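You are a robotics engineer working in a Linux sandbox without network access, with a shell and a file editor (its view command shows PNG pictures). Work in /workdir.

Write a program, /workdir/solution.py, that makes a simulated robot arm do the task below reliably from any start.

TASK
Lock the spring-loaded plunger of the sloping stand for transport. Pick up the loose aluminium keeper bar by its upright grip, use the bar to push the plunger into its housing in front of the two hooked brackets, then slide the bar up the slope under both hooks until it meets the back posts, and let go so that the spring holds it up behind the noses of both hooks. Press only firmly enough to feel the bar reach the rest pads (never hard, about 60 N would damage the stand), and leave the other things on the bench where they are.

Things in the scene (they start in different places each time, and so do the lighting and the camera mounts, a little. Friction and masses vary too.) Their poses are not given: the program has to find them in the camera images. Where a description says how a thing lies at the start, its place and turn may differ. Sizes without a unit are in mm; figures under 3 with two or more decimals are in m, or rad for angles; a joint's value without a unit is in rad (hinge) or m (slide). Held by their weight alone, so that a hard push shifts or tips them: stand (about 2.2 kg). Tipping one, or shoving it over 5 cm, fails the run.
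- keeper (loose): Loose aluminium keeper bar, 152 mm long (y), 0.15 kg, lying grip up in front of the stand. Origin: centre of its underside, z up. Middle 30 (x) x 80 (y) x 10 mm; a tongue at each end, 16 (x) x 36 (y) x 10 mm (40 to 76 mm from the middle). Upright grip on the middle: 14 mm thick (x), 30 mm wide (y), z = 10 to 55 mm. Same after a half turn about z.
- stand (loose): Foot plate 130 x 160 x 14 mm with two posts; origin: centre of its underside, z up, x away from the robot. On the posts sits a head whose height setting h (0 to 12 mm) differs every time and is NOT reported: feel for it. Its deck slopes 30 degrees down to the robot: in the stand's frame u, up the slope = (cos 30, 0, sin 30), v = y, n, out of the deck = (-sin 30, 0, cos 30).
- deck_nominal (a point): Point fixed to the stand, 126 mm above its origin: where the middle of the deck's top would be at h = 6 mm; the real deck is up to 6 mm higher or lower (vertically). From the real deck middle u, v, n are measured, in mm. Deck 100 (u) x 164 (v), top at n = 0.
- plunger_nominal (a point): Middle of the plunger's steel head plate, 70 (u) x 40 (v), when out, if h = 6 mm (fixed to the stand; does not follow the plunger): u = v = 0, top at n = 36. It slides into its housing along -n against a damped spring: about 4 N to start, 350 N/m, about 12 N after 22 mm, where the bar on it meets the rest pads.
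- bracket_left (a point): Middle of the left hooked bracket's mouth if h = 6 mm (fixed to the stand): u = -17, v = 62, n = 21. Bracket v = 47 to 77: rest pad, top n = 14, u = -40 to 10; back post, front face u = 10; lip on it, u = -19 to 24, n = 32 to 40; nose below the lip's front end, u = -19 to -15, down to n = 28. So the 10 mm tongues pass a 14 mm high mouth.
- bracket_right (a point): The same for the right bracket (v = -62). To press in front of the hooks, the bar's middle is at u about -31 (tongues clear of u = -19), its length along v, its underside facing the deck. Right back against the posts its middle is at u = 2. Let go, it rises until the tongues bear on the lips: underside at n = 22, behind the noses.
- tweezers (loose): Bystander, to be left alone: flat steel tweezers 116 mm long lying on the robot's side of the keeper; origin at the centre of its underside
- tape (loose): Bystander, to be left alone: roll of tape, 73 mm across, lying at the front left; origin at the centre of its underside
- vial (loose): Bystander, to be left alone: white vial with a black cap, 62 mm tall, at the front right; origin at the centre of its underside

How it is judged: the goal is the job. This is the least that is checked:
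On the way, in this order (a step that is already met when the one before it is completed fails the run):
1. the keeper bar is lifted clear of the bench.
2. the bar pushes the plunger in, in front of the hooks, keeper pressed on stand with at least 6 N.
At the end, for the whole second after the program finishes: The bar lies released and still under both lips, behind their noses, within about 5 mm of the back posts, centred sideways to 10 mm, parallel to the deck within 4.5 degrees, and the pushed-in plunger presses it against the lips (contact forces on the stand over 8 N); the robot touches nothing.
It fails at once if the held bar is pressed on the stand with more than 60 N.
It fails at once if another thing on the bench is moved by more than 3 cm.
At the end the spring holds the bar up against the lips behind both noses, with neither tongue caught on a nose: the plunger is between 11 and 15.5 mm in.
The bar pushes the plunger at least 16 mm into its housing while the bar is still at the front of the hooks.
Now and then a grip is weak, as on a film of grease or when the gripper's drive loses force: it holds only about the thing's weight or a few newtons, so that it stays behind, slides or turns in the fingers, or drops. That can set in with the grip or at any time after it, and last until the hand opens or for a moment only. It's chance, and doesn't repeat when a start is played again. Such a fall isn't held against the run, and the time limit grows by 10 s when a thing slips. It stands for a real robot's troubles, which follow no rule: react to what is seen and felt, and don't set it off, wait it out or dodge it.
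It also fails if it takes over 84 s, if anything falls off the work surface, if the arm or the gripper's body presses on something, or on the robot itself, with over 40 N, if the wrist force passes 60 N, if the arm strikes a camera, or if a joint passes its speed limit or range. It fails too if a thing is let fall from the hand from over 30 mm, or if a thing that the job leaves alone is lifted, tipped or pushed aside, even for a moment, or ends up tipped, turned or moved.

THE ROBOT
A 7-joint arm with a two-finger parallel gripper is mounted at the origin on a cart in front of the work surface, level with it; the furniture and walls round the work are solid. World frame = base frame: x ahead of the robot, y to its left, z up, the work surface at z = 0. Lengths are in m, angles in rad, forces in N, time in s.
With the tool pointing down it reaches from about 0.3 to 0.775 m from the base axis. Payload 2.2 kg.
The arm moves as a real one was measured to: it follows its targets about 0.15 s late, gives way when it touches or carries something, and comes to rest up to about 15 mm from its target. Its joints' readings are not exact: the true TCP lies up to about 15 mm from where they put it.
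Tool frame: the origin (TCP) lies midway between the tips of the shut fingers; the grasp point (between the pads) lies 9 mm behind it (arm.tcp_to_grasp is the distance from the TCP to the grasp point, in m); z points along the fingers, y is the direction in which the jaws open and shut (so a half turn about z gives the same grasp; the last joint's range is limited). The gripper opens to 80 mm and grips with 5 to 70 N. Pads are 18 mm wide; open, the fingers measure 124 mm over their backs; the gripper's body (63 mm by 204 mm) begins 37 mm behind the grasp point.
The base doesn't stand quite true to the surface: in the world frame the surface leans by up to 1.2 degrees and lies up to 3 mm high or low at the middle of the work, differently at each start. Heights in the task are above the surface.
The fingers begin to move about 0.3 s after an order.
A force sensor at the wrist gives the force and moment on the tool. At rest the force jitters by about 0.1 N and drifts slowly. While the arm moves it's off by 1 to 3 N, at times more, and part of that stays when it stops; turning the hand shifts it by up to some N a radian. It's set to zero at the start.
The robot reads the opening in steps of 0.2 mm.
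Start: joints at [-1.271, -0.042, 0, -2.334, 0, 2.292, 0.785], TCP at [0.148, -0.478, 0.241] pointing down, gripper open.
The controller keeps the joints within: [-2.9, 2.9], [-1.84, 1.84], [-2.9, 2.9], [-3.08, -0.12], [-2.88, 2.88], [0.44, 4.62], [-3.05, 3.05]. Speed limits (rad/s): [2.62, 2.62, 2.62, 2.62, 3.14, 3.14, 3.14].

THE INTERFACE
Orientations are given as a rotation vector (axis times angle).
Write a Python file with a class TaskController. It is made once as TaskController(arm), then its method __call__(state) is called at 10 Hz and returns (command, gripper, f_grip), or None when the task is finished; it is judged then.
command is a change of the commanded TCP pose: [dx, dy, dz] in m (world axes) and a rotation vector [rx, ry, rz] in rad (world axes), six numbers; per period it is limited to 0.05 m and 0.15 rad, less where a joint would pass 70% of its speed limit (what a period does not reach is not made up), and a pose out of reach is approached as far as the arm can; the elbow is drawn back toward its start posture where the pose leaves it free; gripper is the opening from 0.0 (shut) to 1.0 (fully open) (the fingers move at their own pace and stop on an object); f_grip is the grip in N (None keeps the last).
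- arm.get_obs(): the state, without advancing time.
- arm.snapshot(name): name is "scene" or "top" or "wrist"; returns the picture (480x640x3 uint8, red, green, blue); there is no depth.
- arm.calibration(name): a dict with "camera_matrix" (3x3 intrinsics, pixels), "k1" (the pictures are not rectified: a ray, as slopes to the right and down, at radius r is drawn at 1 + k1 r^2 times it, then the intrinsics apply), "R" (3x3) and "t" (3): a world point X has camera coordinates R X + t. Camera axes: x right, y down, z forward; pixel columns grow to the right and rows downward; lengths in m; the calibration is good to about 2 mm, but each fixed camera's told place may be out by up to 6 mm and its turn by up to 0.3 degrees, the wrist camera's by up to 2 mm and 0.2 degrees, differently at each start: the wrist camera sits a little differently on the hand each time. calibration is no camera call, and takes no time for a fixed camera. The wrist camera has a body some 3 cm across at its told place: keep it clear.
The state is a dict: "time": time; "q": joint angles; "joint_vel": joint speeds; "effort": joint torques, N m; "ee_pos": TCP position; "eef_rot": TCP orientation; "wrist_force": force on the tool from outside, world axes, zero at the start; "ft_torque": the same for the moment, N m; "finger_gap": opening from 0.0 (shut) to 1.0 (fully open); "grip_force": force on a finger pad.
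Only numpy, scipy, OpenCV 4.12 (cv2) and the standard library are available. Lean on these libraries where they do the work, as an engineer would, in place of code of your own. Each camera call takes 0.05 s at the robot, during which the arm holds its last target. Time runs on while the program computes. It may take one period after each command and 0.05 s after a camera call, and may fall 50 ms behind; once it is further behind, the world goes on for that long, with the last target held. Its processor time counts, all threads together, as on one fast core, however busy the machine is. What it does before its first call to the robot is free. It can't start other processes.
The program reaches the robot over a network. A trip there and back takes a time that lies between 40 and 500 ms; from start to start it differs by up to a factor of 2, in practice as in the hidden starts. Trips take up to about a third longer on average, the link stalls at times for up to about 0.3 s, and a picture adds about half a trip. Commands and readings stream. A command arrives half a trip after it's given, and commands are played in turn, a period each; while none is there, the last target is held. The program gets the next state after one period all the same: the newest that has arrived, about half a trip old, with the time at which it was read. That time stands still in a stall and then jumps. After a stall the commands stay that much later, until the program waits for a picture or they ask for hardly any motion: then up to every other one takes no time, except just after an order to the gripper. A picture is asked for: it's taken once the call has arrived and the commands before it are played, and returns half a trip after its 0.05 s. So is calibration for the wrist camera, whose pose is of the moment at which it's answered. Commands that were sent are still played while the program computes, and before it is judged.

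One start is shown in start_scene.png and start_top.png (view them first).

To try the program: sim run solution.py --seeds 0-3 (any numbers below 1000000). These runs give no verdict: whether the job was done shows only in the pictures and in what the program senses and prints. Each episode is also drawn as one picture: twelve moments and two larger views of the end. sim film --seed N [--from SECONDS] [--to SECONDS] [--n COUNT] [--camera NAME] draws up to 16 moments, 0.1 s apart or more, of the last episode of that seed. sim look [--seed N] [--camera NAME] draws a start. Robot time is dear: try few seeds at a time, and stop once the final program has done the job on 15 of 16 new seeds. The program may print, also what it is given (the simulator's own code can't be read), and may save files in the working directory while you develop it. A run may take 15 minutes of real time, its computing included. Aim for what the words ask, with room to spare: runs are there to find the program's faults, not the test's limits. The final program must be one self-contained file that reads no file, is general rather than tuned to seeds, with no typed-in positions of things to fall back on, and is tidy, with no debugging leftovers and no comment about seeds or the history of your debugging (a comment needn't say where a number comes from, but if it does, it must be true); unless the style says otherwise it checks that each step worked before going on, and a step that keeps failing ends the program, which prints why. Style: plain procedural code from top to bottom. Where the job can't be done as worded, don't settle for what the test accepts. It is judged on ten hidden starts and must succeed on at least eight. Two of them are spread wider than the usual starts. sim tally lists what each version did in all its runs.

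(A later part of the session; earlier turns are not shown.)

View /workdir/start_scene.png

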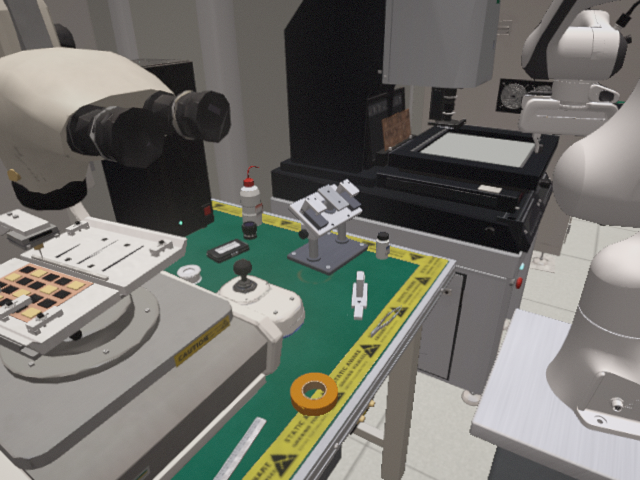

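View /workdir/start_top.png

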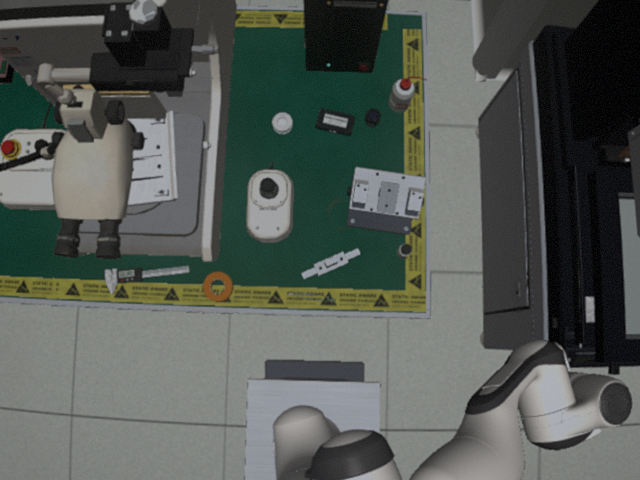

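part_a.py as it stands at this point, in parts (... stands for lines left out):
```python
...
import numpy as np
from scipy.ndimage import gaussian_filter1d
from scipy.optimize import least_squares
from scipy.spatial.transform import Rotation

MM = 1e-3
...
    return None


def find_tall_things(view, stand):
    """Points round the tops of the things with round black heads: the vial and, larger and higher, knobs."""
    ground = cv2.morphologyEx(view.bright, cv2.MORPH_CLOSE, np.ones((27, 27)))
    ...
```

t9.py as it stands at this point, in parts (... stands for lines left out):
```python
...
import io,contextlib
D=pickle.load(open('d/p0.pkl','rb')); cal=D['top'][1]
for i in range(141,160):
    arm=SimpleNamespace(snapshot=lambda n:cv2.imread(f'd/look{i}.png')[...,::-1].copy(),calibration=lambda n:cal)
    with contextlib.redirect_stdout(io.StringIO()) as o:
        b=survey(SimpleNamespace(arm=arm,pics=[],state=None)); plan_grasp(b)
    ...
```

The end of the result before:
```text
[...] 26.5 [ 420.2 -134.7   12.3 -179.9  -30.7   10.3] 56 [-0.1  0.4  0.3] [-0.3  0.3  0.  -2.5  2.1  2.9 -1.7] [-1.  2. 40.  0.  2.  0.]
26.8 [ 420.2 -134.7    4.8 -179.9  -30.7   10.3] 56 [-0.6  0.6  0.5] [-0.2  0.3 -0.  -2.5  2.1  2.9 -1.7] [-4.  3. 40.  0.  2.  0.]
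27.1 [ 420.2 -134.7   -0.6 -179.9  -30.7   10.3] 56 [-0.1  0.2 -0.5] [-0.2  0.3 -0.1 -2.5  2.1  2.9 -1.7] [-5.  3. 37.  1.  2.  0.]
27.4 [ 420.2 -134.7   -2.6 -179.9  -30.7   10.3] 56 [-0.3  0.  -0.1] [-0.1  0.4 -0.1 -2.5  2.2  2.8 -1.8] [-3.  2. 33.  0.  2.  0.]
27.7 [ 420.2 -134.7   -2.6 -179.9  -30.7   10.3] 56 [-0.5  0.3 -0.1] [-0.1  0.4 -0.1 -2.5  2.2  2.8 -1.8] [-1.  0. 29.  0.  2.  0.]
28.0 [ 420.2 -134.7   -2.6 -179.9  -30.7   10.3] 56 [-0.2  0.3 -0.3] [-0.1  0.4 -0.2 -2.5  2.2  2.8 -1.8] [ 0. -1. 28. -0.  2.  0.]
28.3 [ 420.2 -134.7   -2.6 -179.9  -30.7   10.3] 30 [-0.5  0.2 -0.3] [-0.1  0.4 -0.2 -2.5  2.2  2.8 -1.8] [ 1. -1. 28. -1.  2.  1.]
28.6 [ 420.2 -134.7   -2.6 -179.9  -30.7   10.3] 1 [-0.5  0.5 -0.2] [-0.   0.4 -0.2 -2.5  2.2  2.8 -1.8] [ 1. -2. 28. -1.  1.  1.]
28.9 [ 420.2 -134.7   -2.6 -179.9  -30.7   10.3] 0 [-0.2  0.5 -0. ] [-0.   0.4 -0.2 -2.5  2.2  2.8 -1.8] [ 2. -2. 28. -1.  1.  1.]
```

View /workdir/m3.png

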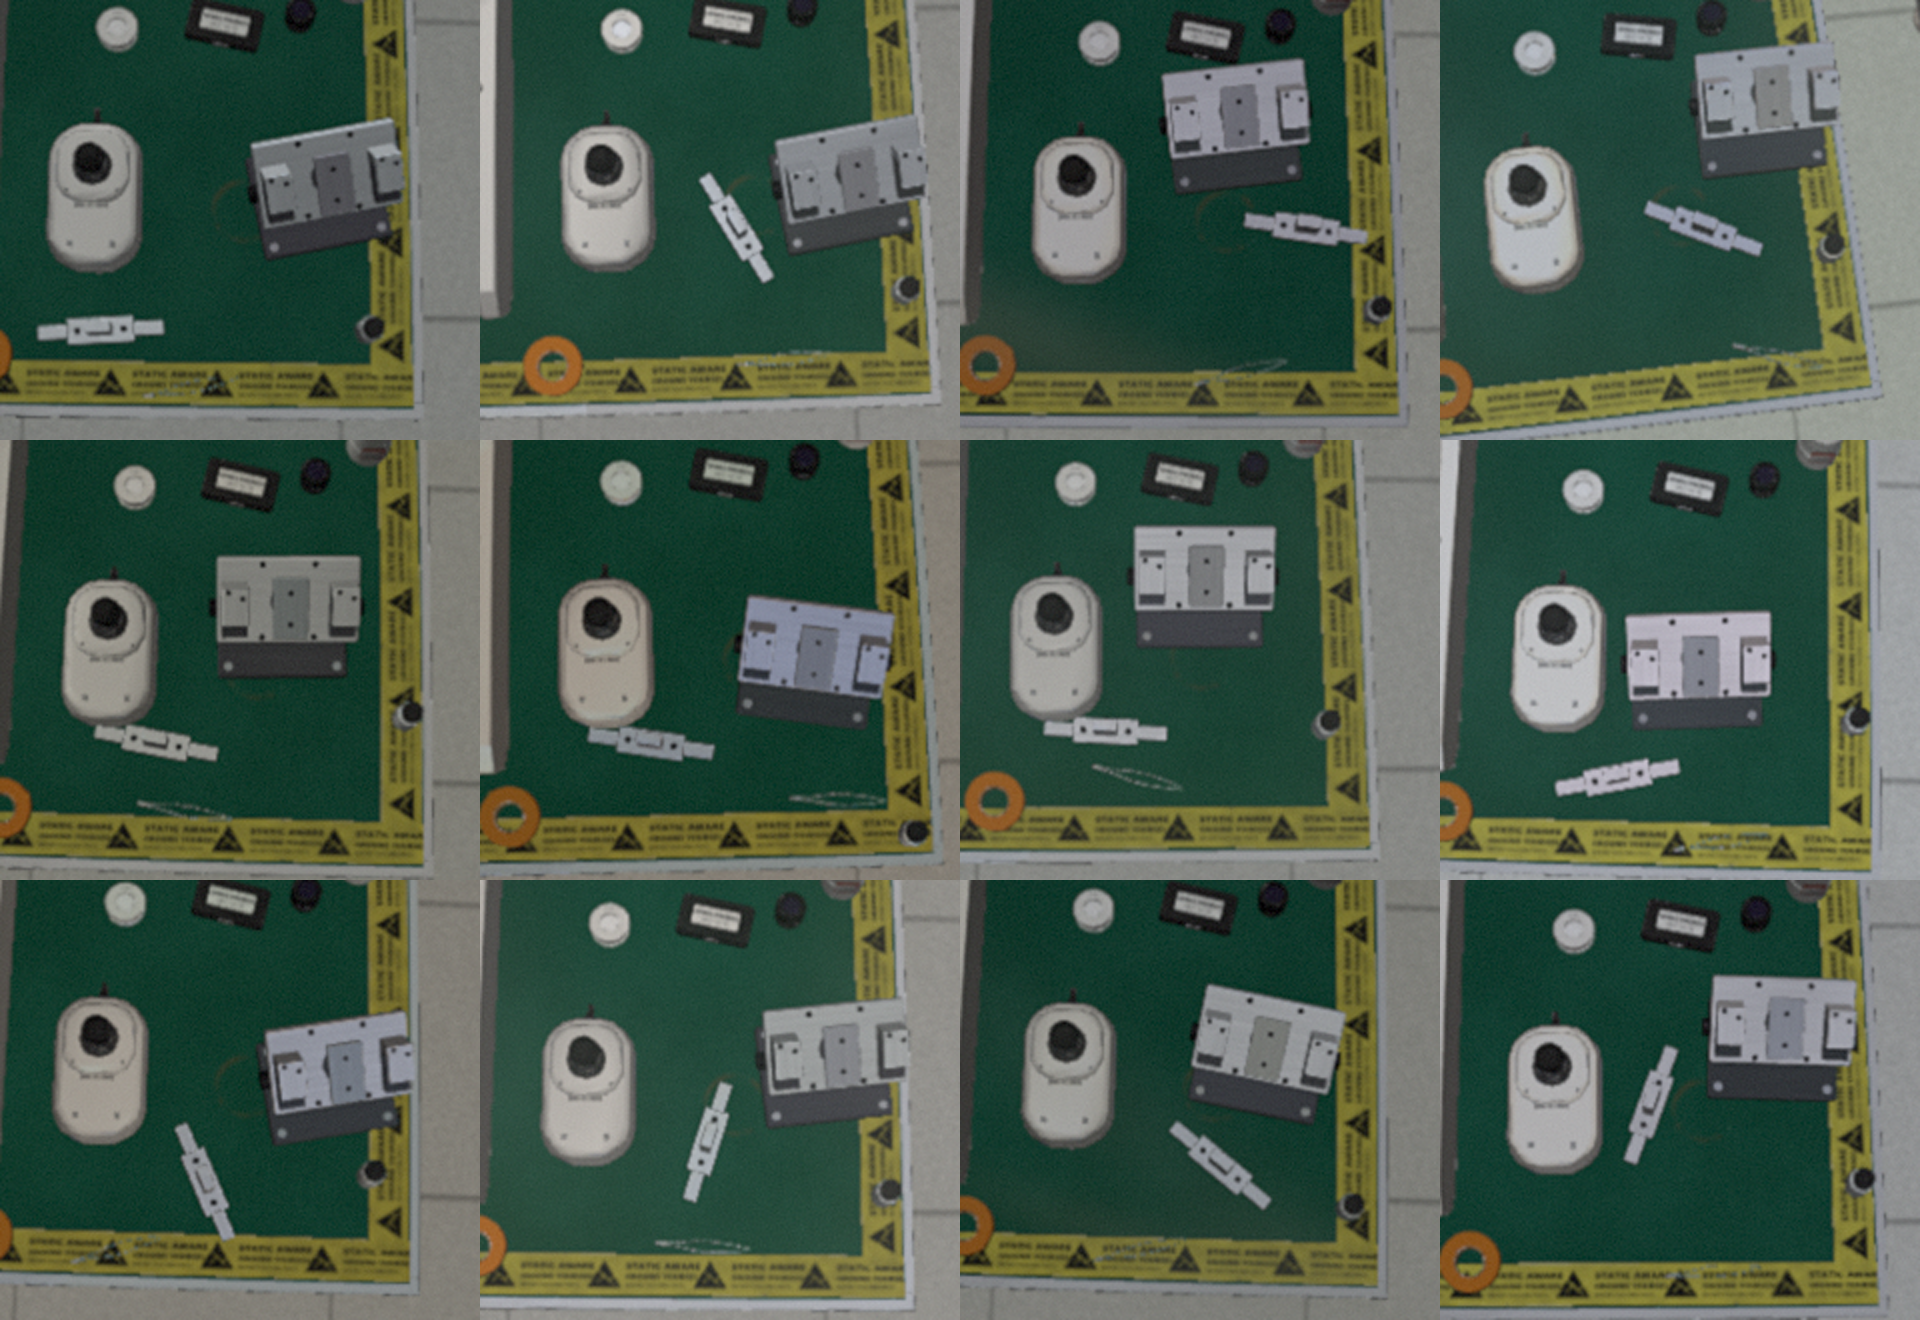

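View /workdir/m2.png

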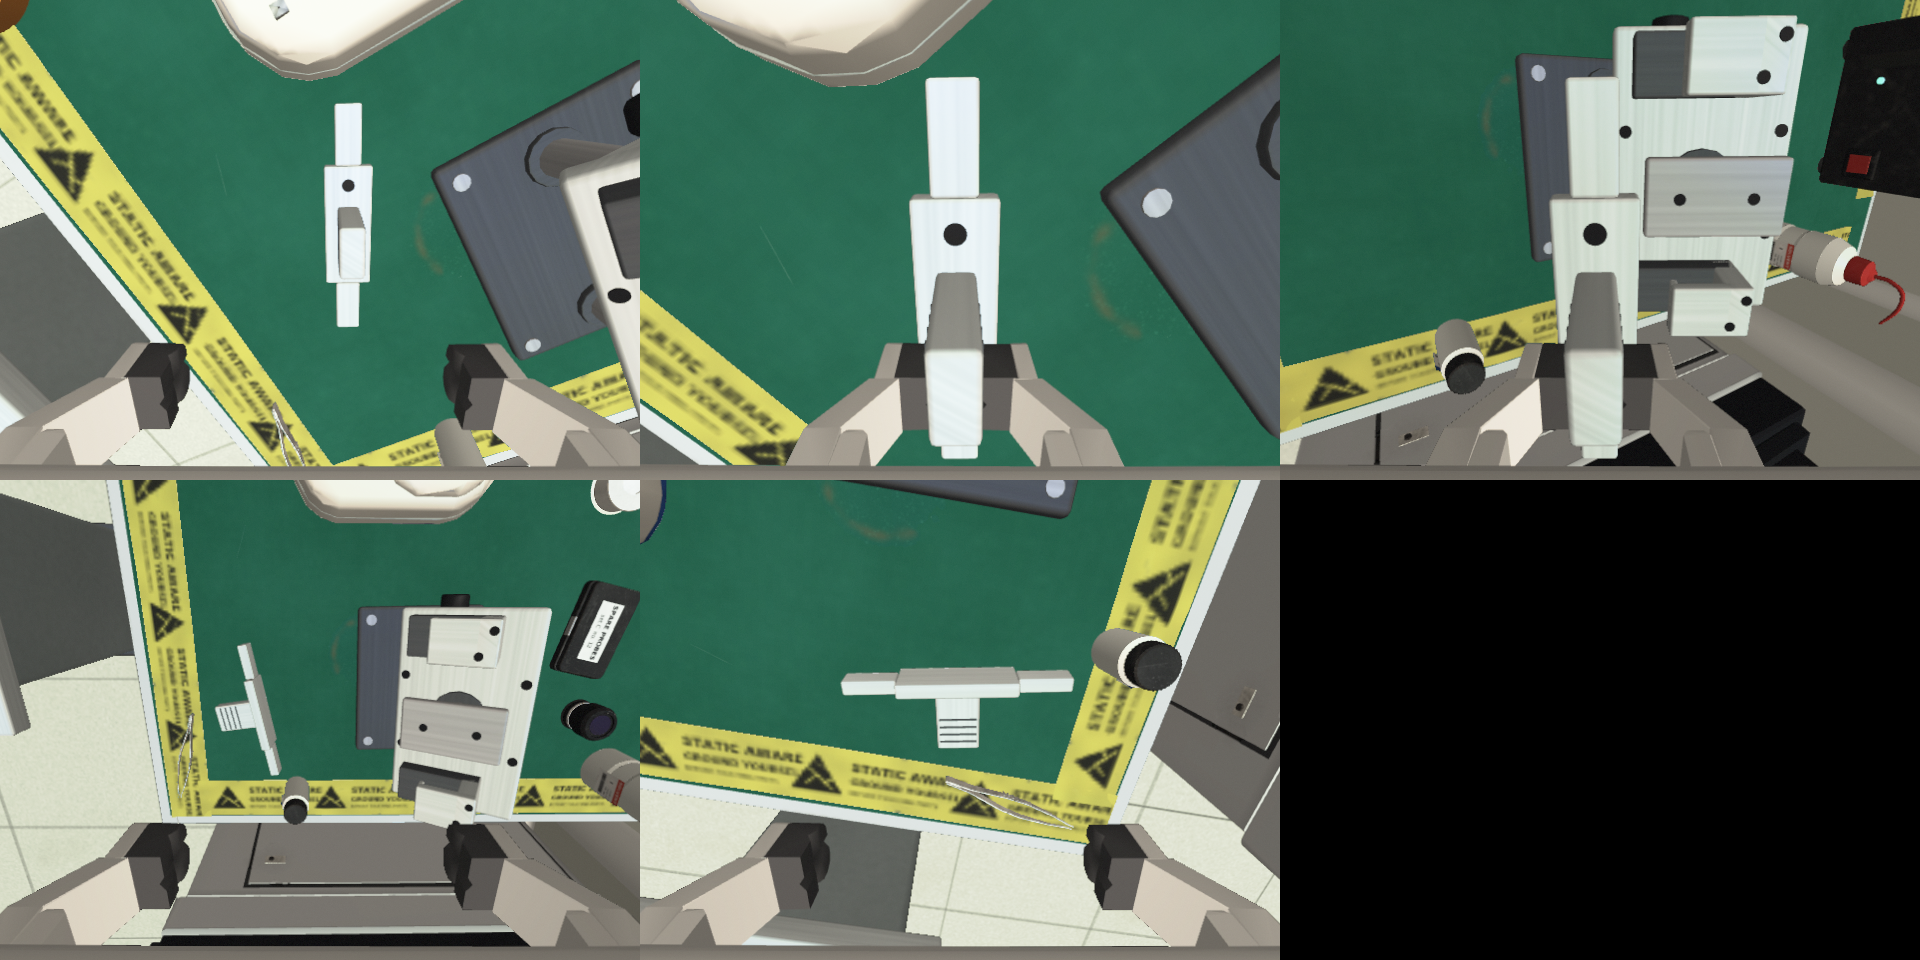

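```bash
cd /workdir; python3 - <<'E'
s=open('part_a.py').read()
i=s.index('def find_tall_things')
s=s[:i]+'''def disc(diameter):
    return cv2.getStructuringElement(cv2.MORPH_ELLIPSE, (diameter, diameter))


def find_obstacles(view, stand):
    """Points on what the hand could strike: the stand, the vial by its black cap, and knobs with their housings."""
    head = np.array(list(product(range(-50, 51, 10), range(-90, 91, 10), (-10, 0)))) * MM
    foot = np.array(list(product(range(-65, 66, 10), range(-80, 81, 10), [14]))) * MM
    points = [apply(stand @ DECK_IN_STAND, head), apply(stand, foot)]

    ground = cv2.morphologyEx(view.bright, cv2.MORPH_CLOSE, np.ones((27, 27)))
    black = np.uint8((view.bright - view.white < 16) & (view.bright < 0.7 * ground))
    _, _, stats, centres = cv2.connectedComponentsWithStats(cv2.morphologyEx(black, cv2.MORPH_OPEN, disc(7)))
    solids = cv2.findContours(cv2.morphologyEx(np.uint8(~view.mat), cv2.MORPH_OPEN, disc(23)),
                              cv2.RETR_LIST, cv2.CHAIN_APPROX_NONE)[0]
    circle = np.array([(np.cos(a), np.sin(a), 0) for a in np.arange(12) * np.pi / 6])
    for centre, area in zip(centres, stats[:, cv2.CC_STAT_AREA]):
        is_knob = area > 180
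        radius, heights = (20 * MM, (60 * MM, 90 * MM, 120 * MM)) if is_knob else (15 * MM, (40 * MM, 62 * MM))
        middle = hit_plane(view, centre, np.eye(4), heights[1])[0]
        x, y, _ = apply(inv(stand), middle)
        if area > 500 or np.hypot(x, y) > 0.45 or abs(x) < 90 * MM and abs(y) < 95 * MM:
            continue
        points += [(*middle[:2], z) + radius * circle for z in heights]
        if is_knob:
            rim = hit_plane(view, np.vstack(solids)[::2, 0], np.eye(4), 0)
            rim = rim[np.linalg.norm(rim[:, :2] - middle[:2], axis=1) < 0.14]
            points += [rim + (0, 0, z) for z in (25 * MM, 45 * MM)]
    return np.vstack(points)


def find_clutter(view, keeper):
    """Points of the bench that are not bare mat, leaving out the keeper."""
    clutter = cv2.morphologyEx(np.uint8(~view.mat), cv2.MORPH_OPEN, disc(5))
    clutter[view.white > np.median(view.white[view.mat]) + 25] = 1
    outline = project(view, apply(keeper, box((-22, 22), (-84, 84), (0, 55))))
    cv2.fillConvexPoly(clutter, cv2.convexHull(np.int32(outline)), 0)
    points = hit_plane(view, np.argwhere(clutter)[:, ::-1], np.eye(4), 0)
    return points[np.linalg.norm(points - keeper[:3, 3], axis=1) < 0.55]
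'''
s=s.replace("""            rim = hit_plane(view, np.vstack(solids)[::2, 0], np.eye(4), 0)
            rim = rim[np.linalg.norm(rim[:, :2] - middle[:2], axis=1) < 0.14]
            points += [rim + (0, 0, z) for z in (25 * MM, 45 * MM)]
""","""            housing = rims[np.linalg.norm(rims[:, :2] - middle[:2], axis=1) < 0.14]
            points += [housing + (0, 0, z) for z in (25 * MM, 45 * MM)]
""").replace("""    solids = cv2.findContours(cv2.morphologyEx(np.uint8(~view.mat), cv2.MORPH_OPEN, disc(23)),
                              cv2.RETR_LIST, cv2.CHAIN_APPROX_NONE)[0]
""","""    solids = cv2.morphologyEx(np.uint8(~view.mat), cv2.MORPH_OPEN, disc(23))
    rims = np.vstack(cv2.findContours(solids, cv2.RETR_LIST, cv2.CHAIN_APPROX_NONE)[0])[::2, 0]
    rims = hit_plane(view, rims, np.eye(4), 0)
    rims = rims[np.abs(apply(inv(stand), rims)[:, :2]).max(axis=1) > 0.1]
""")
s=s.replace("from scipy.spatial.transform","from scipy.spatial import KDTree\nfrom scipy.spatial.transform")
open('part_a.py','w').write(s)

s=open('part_b.py').read()
s=s.replace("tilt / 0.38, 0.5)","tilt / 0.3, 0.5)")
s=s.replace('''def look_from_wrist''','''def catch_up(robot):
    """With the arm at rest and free: the controller drops what a joint is too slow for, so send that again."""
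    behind = difference(robot.sent, robot.hand)
    if np.linalg.norm(behind[:3]) > 16 * MM or np.linalg.norm(behind[3:]) > 5 * DEG:
        print('   CATCH UP', behind)  # DEV
        robot.sent = robot.hand
        yield from wait(robot, robot.lag + 0.3)


def look_from_wrist''')
i=s.index("# Middles and half sizes"); j=s.index("def search_bench")
s=s[:i]+'''GRIP_THICKNESS, GRIP_WIDTH = 14 * MM, 30 * MM


def survey(robot):
    """What the top camera shows: rough poses of the stand and the keeper, obstacles and clutter."""
    view = make_view(robot.arm.snapshot("top"), robot.arm.calibration("top"))
    robot.pics.append((np.uint8(np.dstack([view.white] * 3)), robot.arm.calibration("top"), robot.state))  # DEV
    _, stand = find_roughly(view, [STAND_LOOK], (0.6, 0, 0), 0.3, np.arange(-48, 49, 8) * DEG, "stand")
    _, keeper = find_roughly(view, [KEEPER_LOOK], (0.5, 0, 0), 0.3, np.arange(0, 180, 7.5) * DEG, "keeper")
    return SimpleNamespace(stand=stand, keeper=keeper, obstacles=find_obstacles(view, stand),
                           clutter=find_clutter(view, keeper))


def shift_bench(bench, shift):
    """Move what the top camera showed to where the arm's own readings put it."""
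    bench.stand = pose(shift) @ bench.stand
    bench.obstacles, bench.clutter = bench.obstacles + shift, bench.clutter + shift


def clearance(hand, opening, bench):
    """The least distance from the hand to the obstacles."""
    jaw = opening / MM / 2
    # Middles and half sizes of the fingertips, the fingers, the gripper's body, the wrist and the camera.
    parts = np.array([[(0, 0, -11), (10, jaw + 13, 11)], [(0, 0, -34), (12, jaw + 22, 12)],
                      [(0, 0, -88), (30, 102, 42)], [(0, 0, -190), (50, 50, 60)], [(75, 0, -92), (16, 16, 16)]]) * MM
    outside = np.abs(apply(inv(hand), bench.obstacles)[:, None] - parts[:, 0]) - parts[:, 1]
    return np.min(np.linalg.norm(np.maximum(outside, 0), axis=2) + np.minimum(outside.max(axis=2), 0))


def above(keeper, height):
    """The hand's pose with its fingertips at a height over the keeper's underside."""
    return keeper @ pose((0, 0, height)) @ HAND_ON_KEEPER


def swing(hand):
    """How far the hand is turned from the middle of the headings that it works at."""
    return abs(wrist_angle(hand) - 50 * DEG)


def plan_grasp(bench):
    """How to take the keeper with the hand clear of its neighbours.

    The hand may stand off to one side; the closing jaws then draw the keeper over.  Where that is not enough,
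    it takes the grip across its width, which is only good for moving the keeper to a better place.
    """
    plans = []
    for flip, crosswise, shift in product((0, np.pi), (False, True), np.arange(-14, 15, 7) * MM):
        keeper = bench.keeper @ pose(rotvec=(0, 0, flip))
        offset = pose(rotvec=(0, 0, crosswise * np.pi / 2)) @ pose((shift, 0, 0))
        width = GRIP_WIDTH if crosswise else GRIP_THICKNESS
        opening = width + 22 * MM + 2 * abs(shift)
        hand = above(keeper @ offset, GRASP_HEIGHT)
        cost = 5 * max(0, 10 * MM - clearance(hand, opening, bench)) / MM + abs(shift) / MM + 35 * crosswise
        if swing(hand) < 130 * DEG:
            plans.append(SimpleNamespace(cost=cost + swing(hand), keeper=keeper, offset=offset, crosswise=crosswise,
                                         width=width, opening=opening))
    b = min(plans, key=lambda plan: plan.cost); print('  grasp clearance', round(clearance(above(b.keeper @ b.offset, GRASP_HEIGHT), b.opening, bench) / MM), 'shift', round(np.linalg.norm(b.offset[:3, 3]) / MM), 'CROSS' * b.crosswise, 'yaw', round(wrist_angle(b.keeper @ b.offset @ HAND_ON_KEEPER) / DEG))  # DEV
    return min(plans, key=lambda plan: plan.cost)


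def find_free_place(bench, hand, turns):
    """A place on bare mat where the hand, posed as given in the place's frame, can leave the keeper and take it anew.

    turns are the keeper's allowed headings, counted from the direction away from the robot.
    """
    middles = apply(bench.stand, np.array(list(product(range(-260, -59, 20), range(-240, 241, 20), [0]))) * MM)
    places = np.array([pose(middle, (0, 0, np.arctan2(middle[1], middle[0]) + turn))
                       for middle in middles for turn in turns])
    bar = np.array([(0, y, 0, 1) for y in np.linspace(-70, 70, 8) * MM])
    rooms = KDTree(bench.clutter).query((places @ bar.T).transpose(0, 2, 1)[..., :3])[0].min(axis=1)

    def merit(k):
        gaps = [clearance(T, 55 * MM, bench) for T in (places[k] @ hand, above(places[k], GRASP_HEIGHT))]
        return min(rooms[k], 45 * MM) + 2 * min(*gaps, 25 * MM) - 3 * MM * swing(places[k] @ hand)

    candidates = [k for k in np.argsort(-rooms) if swing(places[k] @ hand) < 140 * DEG]
    _b = max(candidates[:150], key=merit); print('  free place', show(places[_b])[[0, 1, 5]], 'room', round(rooms[_b] / MM), 'gaps', [round(clearance(T, 55 * MM, bench) / MM) for T in (places[_b] @ hand, above(places[_b], GRASP_HEIGHT))])  # DEV
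    return places[max(candidates[:150], key=merit)]


def locate_keeper(robot, plan):
    """Look closely at the standing keeper; returns its pose as the arm's own readings put it."""
    rough, robot.opening = plan.keeper, FULL_OPENING
    yield from move(robot, above(rough @ plan.offset, 145 * MM))
    view = yield from look_from_wrist(robot, pause=0.7)
    yield from catch_up(robot)
    _, guess = find_roughly(view, [KEEPER_LOOK], rough[:3, 3], 50 * MM, heading(rough) + np.arange(-16, 17, 8) * DEG,
                            "keeper")
    keeper, share = fit_keeper(view, guess, [10 * MM] * 3 + [1 * DEG, 0.1 * DEG, 4 * DEG])
    print(f'  {robot.time:.1f} keeper', show(keeper), 'share', round(share, 2), 'vs top', show(inv(rough) @ keeper))  # DEV
    if share < 0.5 or keeper[2, 2] < np.cos(8 * DEG):
        raise StepFailed("the keeper is not standing grip up where it was expected")
    return keeper


def grasp(robot, keeper, plan):
    """Come down over the grip and close the fingers on it."""
    robot.opening = plan.opening
    zero_wrench(robot)
    level = axes(keeper, 1, 1, 0, 1, 1, 1)
    yield from move(robot, above(keeper @ plan.offset, 75 * MM), speed=0.07, force=8, steer=level)
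    yield from move(robot, above(keeper @ plan.offset, GRASP_HEIGHT), speed=0.035, force=7, steer=level)
    yield from settle(robot, [2 * MM, 3 * MM, 2 * MM, 1.5 * DEG, 1 * DEG, 2 * DEG])
    yield from close_on(robot, plan.width)


def lift(robot, keeper):
    """Raise the keeper a little and see that it came along; returns its pose in the hand."""
    # The jaws centre and square the grip; its height, its place along the bar and its roll stay as they were.
    _, along, height, roll, _, _ = difference(inv(keeper) @ robot.hand, HAND_ON_KEEPER)
    held = inv(pose((0, along, height), (roll, 0, 0)) @ HAND_ON_KEEPER)
    yield from rise(robot, robot.goal[2, 3] + 25 * MM, speed=0.04)
    view = yield from look_from_wrist(robot, pause=0.5)
    expected = robot.hand @ held
    seen = fit_held_keeper(view, expected)
    exact, share = fit_keeper(view, seen, [2 * MM, 2 * MM, 2 * MM, 0.5 * DEG, 0.3 * DEG, 0.5 * DEG],
                              hidden=lambda points: points[:, 1] < 22 * MM)
    print(f'  {robot.time:.1f} held', show(inv(held) @ inv(HAND_ON_KEEPER)), 'change', show(inv(expected) @ seen)[:4], 'then', show(inv(seen) @ exact), 'share', round(share, 2), 'grip', round(robot.state['grip_force']))  # DEV
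    if share > 0.8:
        seen = exact
    _, along, up, roll, _, _ = difference(inv(expected) @ seen, np.eye(4))
    if robot.weak_grip or abs(along) > 8 * MM or abs(up) > 6 * MM or abs(roll) > 5 * DEG:
        raise StepFailed("the grip was too weak to lift the keeper")
    return inv(robot.hand) @ seen


def put_down(robot, hand):
    """Lower the keeper until it is felt to stand on the bench, with the hand at about the given pose."""
    if np.linalg.norm(robot.goal[:2, 3] - hand[:2, 3]) > 15 * MM:
        yield from rise(robot, CARRY_HEIGHT)
        yield from move(robot, pose((0, 0, CARRY_HEIGHT - hand[2, 3])) @ hand, speed=0.12)
    if robot.goal[2, 3] > hand[2, 3] + 30 * MM:
        yield from move(robot, pose((0, 0, 25 * MM)) @ hand, speed=0.12)
        yield from wait(robot, robot.lag)
    zero_wrench(robot)
    yield from move_until_touch(robot, pose((0, 0, -10 * MM)) @ hand, speed=0.025, force=4)


def let_go(robot, opening):
    yield from set_fingers(robot, opening)
    yield from rise(robot, 0.11)


def move_to_free_place(robot, bench, plan):
    """Carry the keeper, held across its grip's width, to where there is room for the proper grasp."""
    hand = above(pose(rotvec=(0, 0, np.pi / 2)), GRASP_HEIGHT)
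    place = find_free_place(bench, hand, turns=np.arange(8) * np.pi / 4)
    yield from put_down(robot, place @ hand)
    yield from let_go(robot, plan.opening)
    bench.keeper = place


'''+s[j:]
s=s.replace("CARRY_HEIGHT = 0.22\nGRIP","CARRY_HEIGHT = 0.21\nGRIP")
i=s.index("def stand_keeper_up"); j=s.index("# ---------------------------------------------------------------- at the stand")
s=s[:i]+'''def stand_keeper_up(robot, bench):
    """Take the keeper that lies on its side to a free place, and turn it far enough to drop on its underside."""
    rough, opening = bench.keeper, 54 * MM
    flip = 0 if -20 * DEG < heading(rough) < 170 * DEG else np.pi      # keeps the last joint within its range
    gaps = {lean: clearance(pinch(rough, lean, flip), opening, bench) for lean in (20 * DEG, 10 * DEG, 0)}
    lean = max(gaps, key=lambda lean: min(gaps[lean], 8 * MM))
    if gaps[lean] < -3 * MM:
        raise StepFailed("the keeper has fallen where the hand cannot reach it")
    yield from move(robot, pose((0, 0, 150 * MM)) @ pinch(rough, 0, flip))
    view = yield from look_from_wrist(robot, pause=0.6)
    _, guess = find_roughly(view, [FALLEN_LOOK], rough[:3, 3], 40 * MM, [heading(rough)], "fallen keeper")
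    keeper, share = fit_keeper(view, guess @ ON_SIDE, [10 * MM] * 3 + [4 * DEG, 0.1 * DEG, 0.3 * DEG])
    print(f'  {robot.time:.1f} fallen', show(keeper @ inv(ON_SIDE)), 'share', round(share, 2), 'lean', round(lean / DEG), gaps[lean])  # DEV
    if share < 0.6:
        raise StepFailed("the fallen keeper is not lying flat on its side")
    lying = keeper @ inv(ON_SIDE)
    hand = pinch(lying, lean, flip)
    robot.opening = opening
    yield from move(robot, pose((0, 0, 35 * MM)) @ hand, speed=0.1)
    yield from wait(robot, robot.lag + 0.2)
    yield from catch_up(robot)
    zero_wrench(robot)
    yield from move_until_touch(robot, pose((0, 0, -10 * MM)) @ hand, speed=0.025, force=3.5,
                                steer=axes(lying, 1, 1, 0, 1, 1, 1))
    yield from close_on(robot, GRIP_WIDTH)

    # Leaning by less than 45 degrees, the keeper rights itself when it is let go.
    tip = 37 * DEG - lean / 4
    tipped = pose((0, 0, 15 * MM * np.sin(tip)), (0, tip, 0)) @ inv(keeper) @ hand
    bench.keeper = find_free_place(bench, tipped, turns=[0])
    # The hand turns only while it points down: leaning sideways would swing the whole arm round.
    over_place = pose((0, 0, 0.17)) @ pinch(bench.keeper, 0, flip)
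    yield from rise(robot, 45 * MM)
    yield from move(robot, pose((0, 0, 0.17)) @ pinch(lying, 0, flip), speed=0.15)
    yield from move(robot, over_place, speed=0.15)
    yield from move(robot, pose((0, 0, 20 * MM)) @ bench.keeper @ tipped, speed=0.12)
    yield from wait(robot, robot.lag + 0.2)
    yield from catch_up(robot)
    yield from put_down(robot, bench.keeper @ tipped)
    yield from let_go(robot, 60 * MM)
    yield from move(robot, over_place)


'''+s[j:]
s=s.replace("""    view = yield from look_from_wrist(robot, pause=0.7)
    held, _ = check_held(robot, view, held)
""","""    view = yield from look_from_wrist(robot, pause=0.7)
    held, _ = check_held(robot, view, held)
    yield from catch_up(robot)
""")
s=s.replace("close_on(robot, 14 * MM)","close_on(robot, GRIP_THICKNESS)")
s=s.replace("yield from put_back(robot, grasped_at)","yield from put_down(robot, grasped_at)")
s=s.replace("""        yield from set_fingers(robot, 55 * MM)
        yield from rise(robot, 0.11)
        return
""","""        yield from let_go(robot, opening)
        return
""").replace("def recover(robot, bench, grasped_at)","def recover(robot, bench, grasped_at, opening)").replace("recover(robot, bench, grasped_at)\n","recover(robot, bench, grasped_at, plan.opening)\n")
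s=s.replace("        bench.keeper = yield from stand_keeper_up(robot, bench, bench.keeper)","        yield from stand_keeper_up(robot, bench)")
i=s.index("        rough, offset = plan_grasp(bench)"); j=s.index("            first_deck, held = yield")
s=s[:i]+'''        plan = plan_grasp(bench)
        grasped_at = first_deck = None
        try:
            keeper = yield from locate_keeper(robot, plan)
            if attempt == 1:
                shift_bench(bench, keeper[:3, 3] - plan.keeper[:3, 3])
            yield from grasp(robot, keeper, plan)
            bench.keeper, grasped_at = keeper @ pose(plan.offset[:3, 3]), robot.goal
            if plan.crosswise:
                yield from move_to_free_place(robot, bench, plan)
                continue
            held = yield from lift(robot, keeper)
'''+s[j:]
s=s.replace("""            if attempt == ATTEMPTS or robot.holding and first_deck is not None:
""","""            if attempt == ATTEMPTS or robot.holding and first_deck is not None:
""").replace("""        yield from recover(robot, bench, grasped_at, plan.opening)
""","""        yield from recover(robot, bench, grasped_at, plan.opening)
    else:
        raise StepFailed("there is no room to take the keeper by its grip")
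""").replace("ATTEMPTS = 4","ATTEMPTS = 5")
open('part_b.py','w').write(s)
E
sh build.sh; cat > t9.py <<'E'
from dev import *
import io,contextlib,time
cv2.setNumThreads(1)
D=pickle.load(open('d/p0.pkl','rb')); cal=D['top'][1]; c=[]
for i in range(100,160):
    im=cv2.imread(f'd/look{i}.png')
    arm=SimpleNamespace(snapshot=lambda n:im[...,::-1].copy(),calibration=lambda n:cal)
    with contextlib.redirect_stdout(io.StringIO()) as o:
        t=time.process_time(); b=survey(SimpleNamespace(arm=arm,pics=[],state=None)); p=plan_grasp(b); t1=time.process_time()
        if p.crosswise:
            pl=find_free_place(b,above(pose(rotvec=(0,0,np.pi/2)),GRASP_HEIGHT),np.arange(8)*np.pi/4)
            v=make_view(im[...,::-1].copy(),cal); u=cv2.resize(cv2.undistort(im,v.K,np.array([cal['k1'],0,0,0])),None,fx=2,fy=2)
            for q in project(v,b.obstacles): cv2.circle(u,tuple(np.int32(q*2)),0,(0,0,255))
            cv2.polylines(u,[np.int32(project(v,apply(pl,box((-15,15),(-76,76),[0])[[0,1,3,2]]))*2)],True,(255,0,255)); c.append(u[220:660,440:920])
    print(i,show(b.keeper)[[0,1,5]],' '.join(o.getvalue().split()),round(t1-t,2),round(time.process_time()-t1,2))
while len(c)%4: c.append(c[0]*0)
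cv2.imwrite('m.png',np.vstack([np.hstack(c[i:i+4]) for i in range(0,len(c),4)]))
E
python3 t9.py
```

View /workdir/m.png

```text
100 [552.5 -50.  159.5] score stand [0.75] score keeper [0.91] grasp clearance 36 shift 0 CROSS yaw 159 free place [ 516.7 19.9 -132.8] room 50 gaps [30, 28] 0.73 0.65
101 [475.    7.5  17. ] score stand [0.89] score keeper [0.93] grasp clearance 35 shift 0 yaw 107 0.79 0.0
102 [555. -40. 120.] score stand [0.74] score keeper [0.92] grasp clearance 5 shift 0 CROSS yaw 120 free place [ 453.9 24.4 -176.9] room 51 gaps [35, 28] 0.88 0.61
103 [487.5 -72.5  82.5] score stand [0.93] score keeper [0.94] grasp clearance 39 shift 0 yaw -8 0.69 0.01
104 [487.5 -52.5 163. ] score stand [0.93] score keeper [0.93] grasp clearance 11 shift 0 yaw 73 0.86 0.0
105 [ 427.5 -160.   144.5] score stand [0.91] score keeper [0.9] grasp clearance 11 shift 0 yaw 54 0.86 0.0
106 [ 410.  -122.5   75. ] score stand [0.92] score keeper [0.93] grasp clearance 34 shift 0 yaw -15 0.85 0.0
107 [487.5 -60.   82.5] score stand [0.92] score keeper [0.93] grasp clearance 42 shift 0 yaw -8 0.86 0.0
108 [492.5  -2.5  90. ] score stand [0.93] score keeper [0.95] grasp clearance 19 shift 0 yaw 0 0.88 0.0
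109 [560.   15.   69.5] score stand [0.89] score keeper [0.94] grasp clearance 11 shift 14 yaw 160 0.89 0.0
110 [460.   80.  170.5] score stand [0.92] score keeper [0.85] grasp clearance 7 shift 0 yaw 80 0.88 0.0
111 [460.   62.5 172.5] score stand [0.93] score keeper [0.8] grasp clearance 5 shift 0 yaw 82 0.88 0.0
112 [450.  45.  58.] score stand [0.92] score keeper [0.94] grasp clearance 9 shift 0 yaw -32 0.88 0.0
113 [517.5 -42.5  60. ] score stand [0.9] score keeper [0.94] grasp clearance 32 shift 0 yaw -30 0.86 0.0
114 [ 477.5 -137.5   30. ] score stand [0.92] score keeper [0.93] grasp clearance 11 shift 0 yaw 120 0.88 0.0
115 [ 552.5 -152.5  172.5] score stand [0.93] score keeper [0.9] grasp clearance 30 shift 0 CROSS yaw 172 free place [ 500.4 -5.5 -135.6] room 45 gaps [32, 28] 0.85 0.85
116 [440.  -12.5  67.5] score stand [0.93] score keeper [0.94] grasp clearance 45 shift 0 yaw -23 0.66 0.0
117 [480.  -42.5  50.5] score stand [0.79] score keeper [0.94] grasp clearance 32 shift 0 yaw -40 0.88 0.0
118 [460.   77.5  58. ] score stand [0.75] score keeper [0.93] grasp clearance 7 shift 0 yaw -32 0.89 0.0
119 [462.5   2.5 131. ] score stand [0.93] score keeper [0.95] grasp clearance 57 shift 0 yaw 41 0.87 0.0
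120 [490.   42.5  32. ] score stand [0.92] score keeper [0.94] grasp clearance 28 shift 0 yaw 122 0.89 0.0
121 [475.  95.  -2.] score stand [0.88] score keeper [0.82] grasp clearance 4 shift 0 yaw 88 0.83 0.0
122 [460.   37.5   0. ] score stand [0.95] score keeper [0.93] grasp clearance 40 shift 0 yaw 90 0.84 0.0
123 [452.5  35.  146.5] score stand [0.79] score keeper [0.94] grasp clearance 58 shift 0 yaw 56 0.88 0.0
124 [520.  -22.5 107. ] score stand [0.79] score keeper [0.93] grasp clearance 28 shift 0 yaw 17 0.88 0.0
125 [510.  -27.5 133. ] score stand [0.93] score keeper [0.94] grasp clearance 37 shift 0 yaw 43 0.83 0.0
126 [495.   17.5  30. ] score stand [0.92] score keeper [0.95] grasp clearance 29 shift 0 yaw 120 0.87 0.0
127 [552.5 -92.5 148. ] score stand [0.88] score keeper [0.93] grasp clearance 10 shift 14 yaw 58 0.91 0.0
128 [ 555. -140.   15.] score stand [0.92] score keeper [0.92] grasp clearance 8 shift 14 CROSS yaw 15 free place [ 510.9 14.4 -133.4] room 53 gaps [51, 28] 0.92 0.69
129 [410. -60.  94.] score stand [0.92] score keeper [0.92] grasp clearance 17 shift 0 yaw 4 0.77 0.0
130 [510.   -2.5  30. ] score stand [0.85] score keeper [0.94] grasp clearance 39 shift 0 yaw 120 0.88 0.01
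131 [465.   27.5  32. ] score stand [0.92] score keeper [0.93] grasp clearance 28 shift 0 yaw 122 0.88 0.0
132 [462.5  22.5 112.5] score stand [0.78] score keeper [0.94] grasp clearance 29 shift 0 CROSS yaw 112 free place [ 455.6 49.1 -173.8] room 47 gaps [31, 29] 0.86 0.62
133 [485. -35.  92.] score stand [0.91] score keeper [0.93] grasp clearance 31 shift 0 yaw 2 0.71 0.0
134 [425.  -65.  157.5] score stand [0.93] score keeper [0.95] grasp clearance 64 shift 0 yaw 68 0.89 0.0
135 [ 480. -170.   45.] score stand [0.89] score keeper [0.92] grasp clearance 20 shift 0 yaw 135 1.1 0.0
136 [482.5 -45.  140.5] score stand [0.89] score keeper [0.92] grasp clearance 20 shift 0 CROSS yaw 140 free place [ 456.4 57.3 -172.8] room 47 gaps [39, 28] 0.91 0.73
137 [ 472.5 -105.   110.5] score stand [0.78] score keeper [0.93] grasp clearance 45 shift 0 yaw 20 0.72 0.0
138 [512.5  -5.   73. ] score stand [0.73] score keeper [0.94] grasp clearance 16 shift 0 yaw -17 0.93 0.0
139 [420.   55.   11.5] score stand [0.91] score keeper [0.94] grasp clearance 13 shift 7 CROSS yaw 11 free place [ 397.7 95. -166.6] room 12 gaps [47, 28] 0.93 0.59
140 [427.5 150.    4. ] score stand [0.83] score keeper [0.95] grasp clearance 28 shift 0 yaw 94 0.74 0.0
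141 [510.  -95.  153.5] score stand [0.8] score keeper [0.93] grasp clearance 11 shift 0 CROSS yaw 154 free place [457. -14.5 178.2] room 56 gaps [33, 53] 0.87 0.68
142 [505. -20. 109.] score stand [0.78] score keeper [0.95] grasp clearance 35 shift 0 yaw 19 0.69 0.0
143 [ 567.5 -130.    39.5] score stand [0.89] score keeper [0.92] grasp clearance 6 shift 14 CROSS yaw 39 free place [ 511. 8.5 -134. ] room 55 gaps [33, 25] 0.88 0.73
144 [507.5 -17.5  84.5] score stand [0.92] score keeper [0.94] grasp clearance 29 shift 0 yaw -6 0.65 0.01
145 [505.  10.  30.] score stand [0.93] score keeper [0.94] grasp clearance 9 shift 7 yaw 120 0.93 0.0
146 [445.  -57.5   4. ] score stand [0.71] score keeper [0.92] grasp clearance 0 shift 14 CROSS yaw 4 free place [ 442.7 30.1 -176.1] room 51 gaps [27, 32] 0.86 0.64
147 [ 510.  -117.5   62. ] score stand [0.93] score keeper [0.95] grasp clearance 11 shift 0 yaw -28 0.68 0.0
148 [510. -65.  34.] score stand [0.9] score keeper [0.94] grasp clearance 13 shift 14 yaw 124 0.87 0.0
149 [520.  -22.5  11.5] score stand [0.91] score keeper [0.92] grasp clearance 6 shift 14 yaw 102 0.94 0.0
150 [470.   42.5 174.5] score stand [0.93] score keeper [0.9] grasp clearance 11 shift 0 CROSS yaw 174 free place [ 421. 17.4 -177.6] room 37 gaps [45, 32] 0.84 0.64
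151 [555. -70. 139.] score stand [0.89] score keeper [0.94] grasp clearance 10 shift 7 yaw 49 0.66 0.0
152 [552.5 -60.  176.5] score stand [0.87] score keeper [0.93] grasp clearance 47 shift 0 CROSS yaw 176 free place [ 501.3 -5.2 -135.6] room 50 gaps [41, 28] 0.92 0.78
153 [475.   87.5   0. ] score stand [0.89] score keeper [0.85] grasp clearance 4 shift 0 yaw 90 0.7 0.0
154 [445.  -92.5  54.5] score stand [0.92] score keeper [0.95] grasp clearance 28 shift 0 yaw -36 0.9 0.0
155 [482.5 -37.5 142.5] score stand [0.95] score keeper [0.95] grasp clearance 49 shift 0 yaw 52 0.9 0.0
156 [ 502.5 -125.   137. ] score stand [0.89] score keeper [0.94] grasp clearance 15 shift 0 yaw 47 0.85 0.0
157 [520.   -5.  127.5] score stand [0.86] score keeper [0.94] grasp clearance 29 shift 0 CROSS yaw 127 free place [ 443.7 55.8 -172.8] room 54 gaps [39, 28] 0.87 0.64
158 [550.  -75.  174.5] score stand [0.89] score keeper [0.9] grasp clearance 31 shift 0 CROSS yaw 174 free place [ 498.4 -0.7 -135.1] room 49 gaps [26, 28] 0.66 0.6
159 [ 485.  -100.    84.5] score stand [0.9] score keeper [0.93] grasp clearance 11 shift 0 yaw -6 0.66 0.0
```

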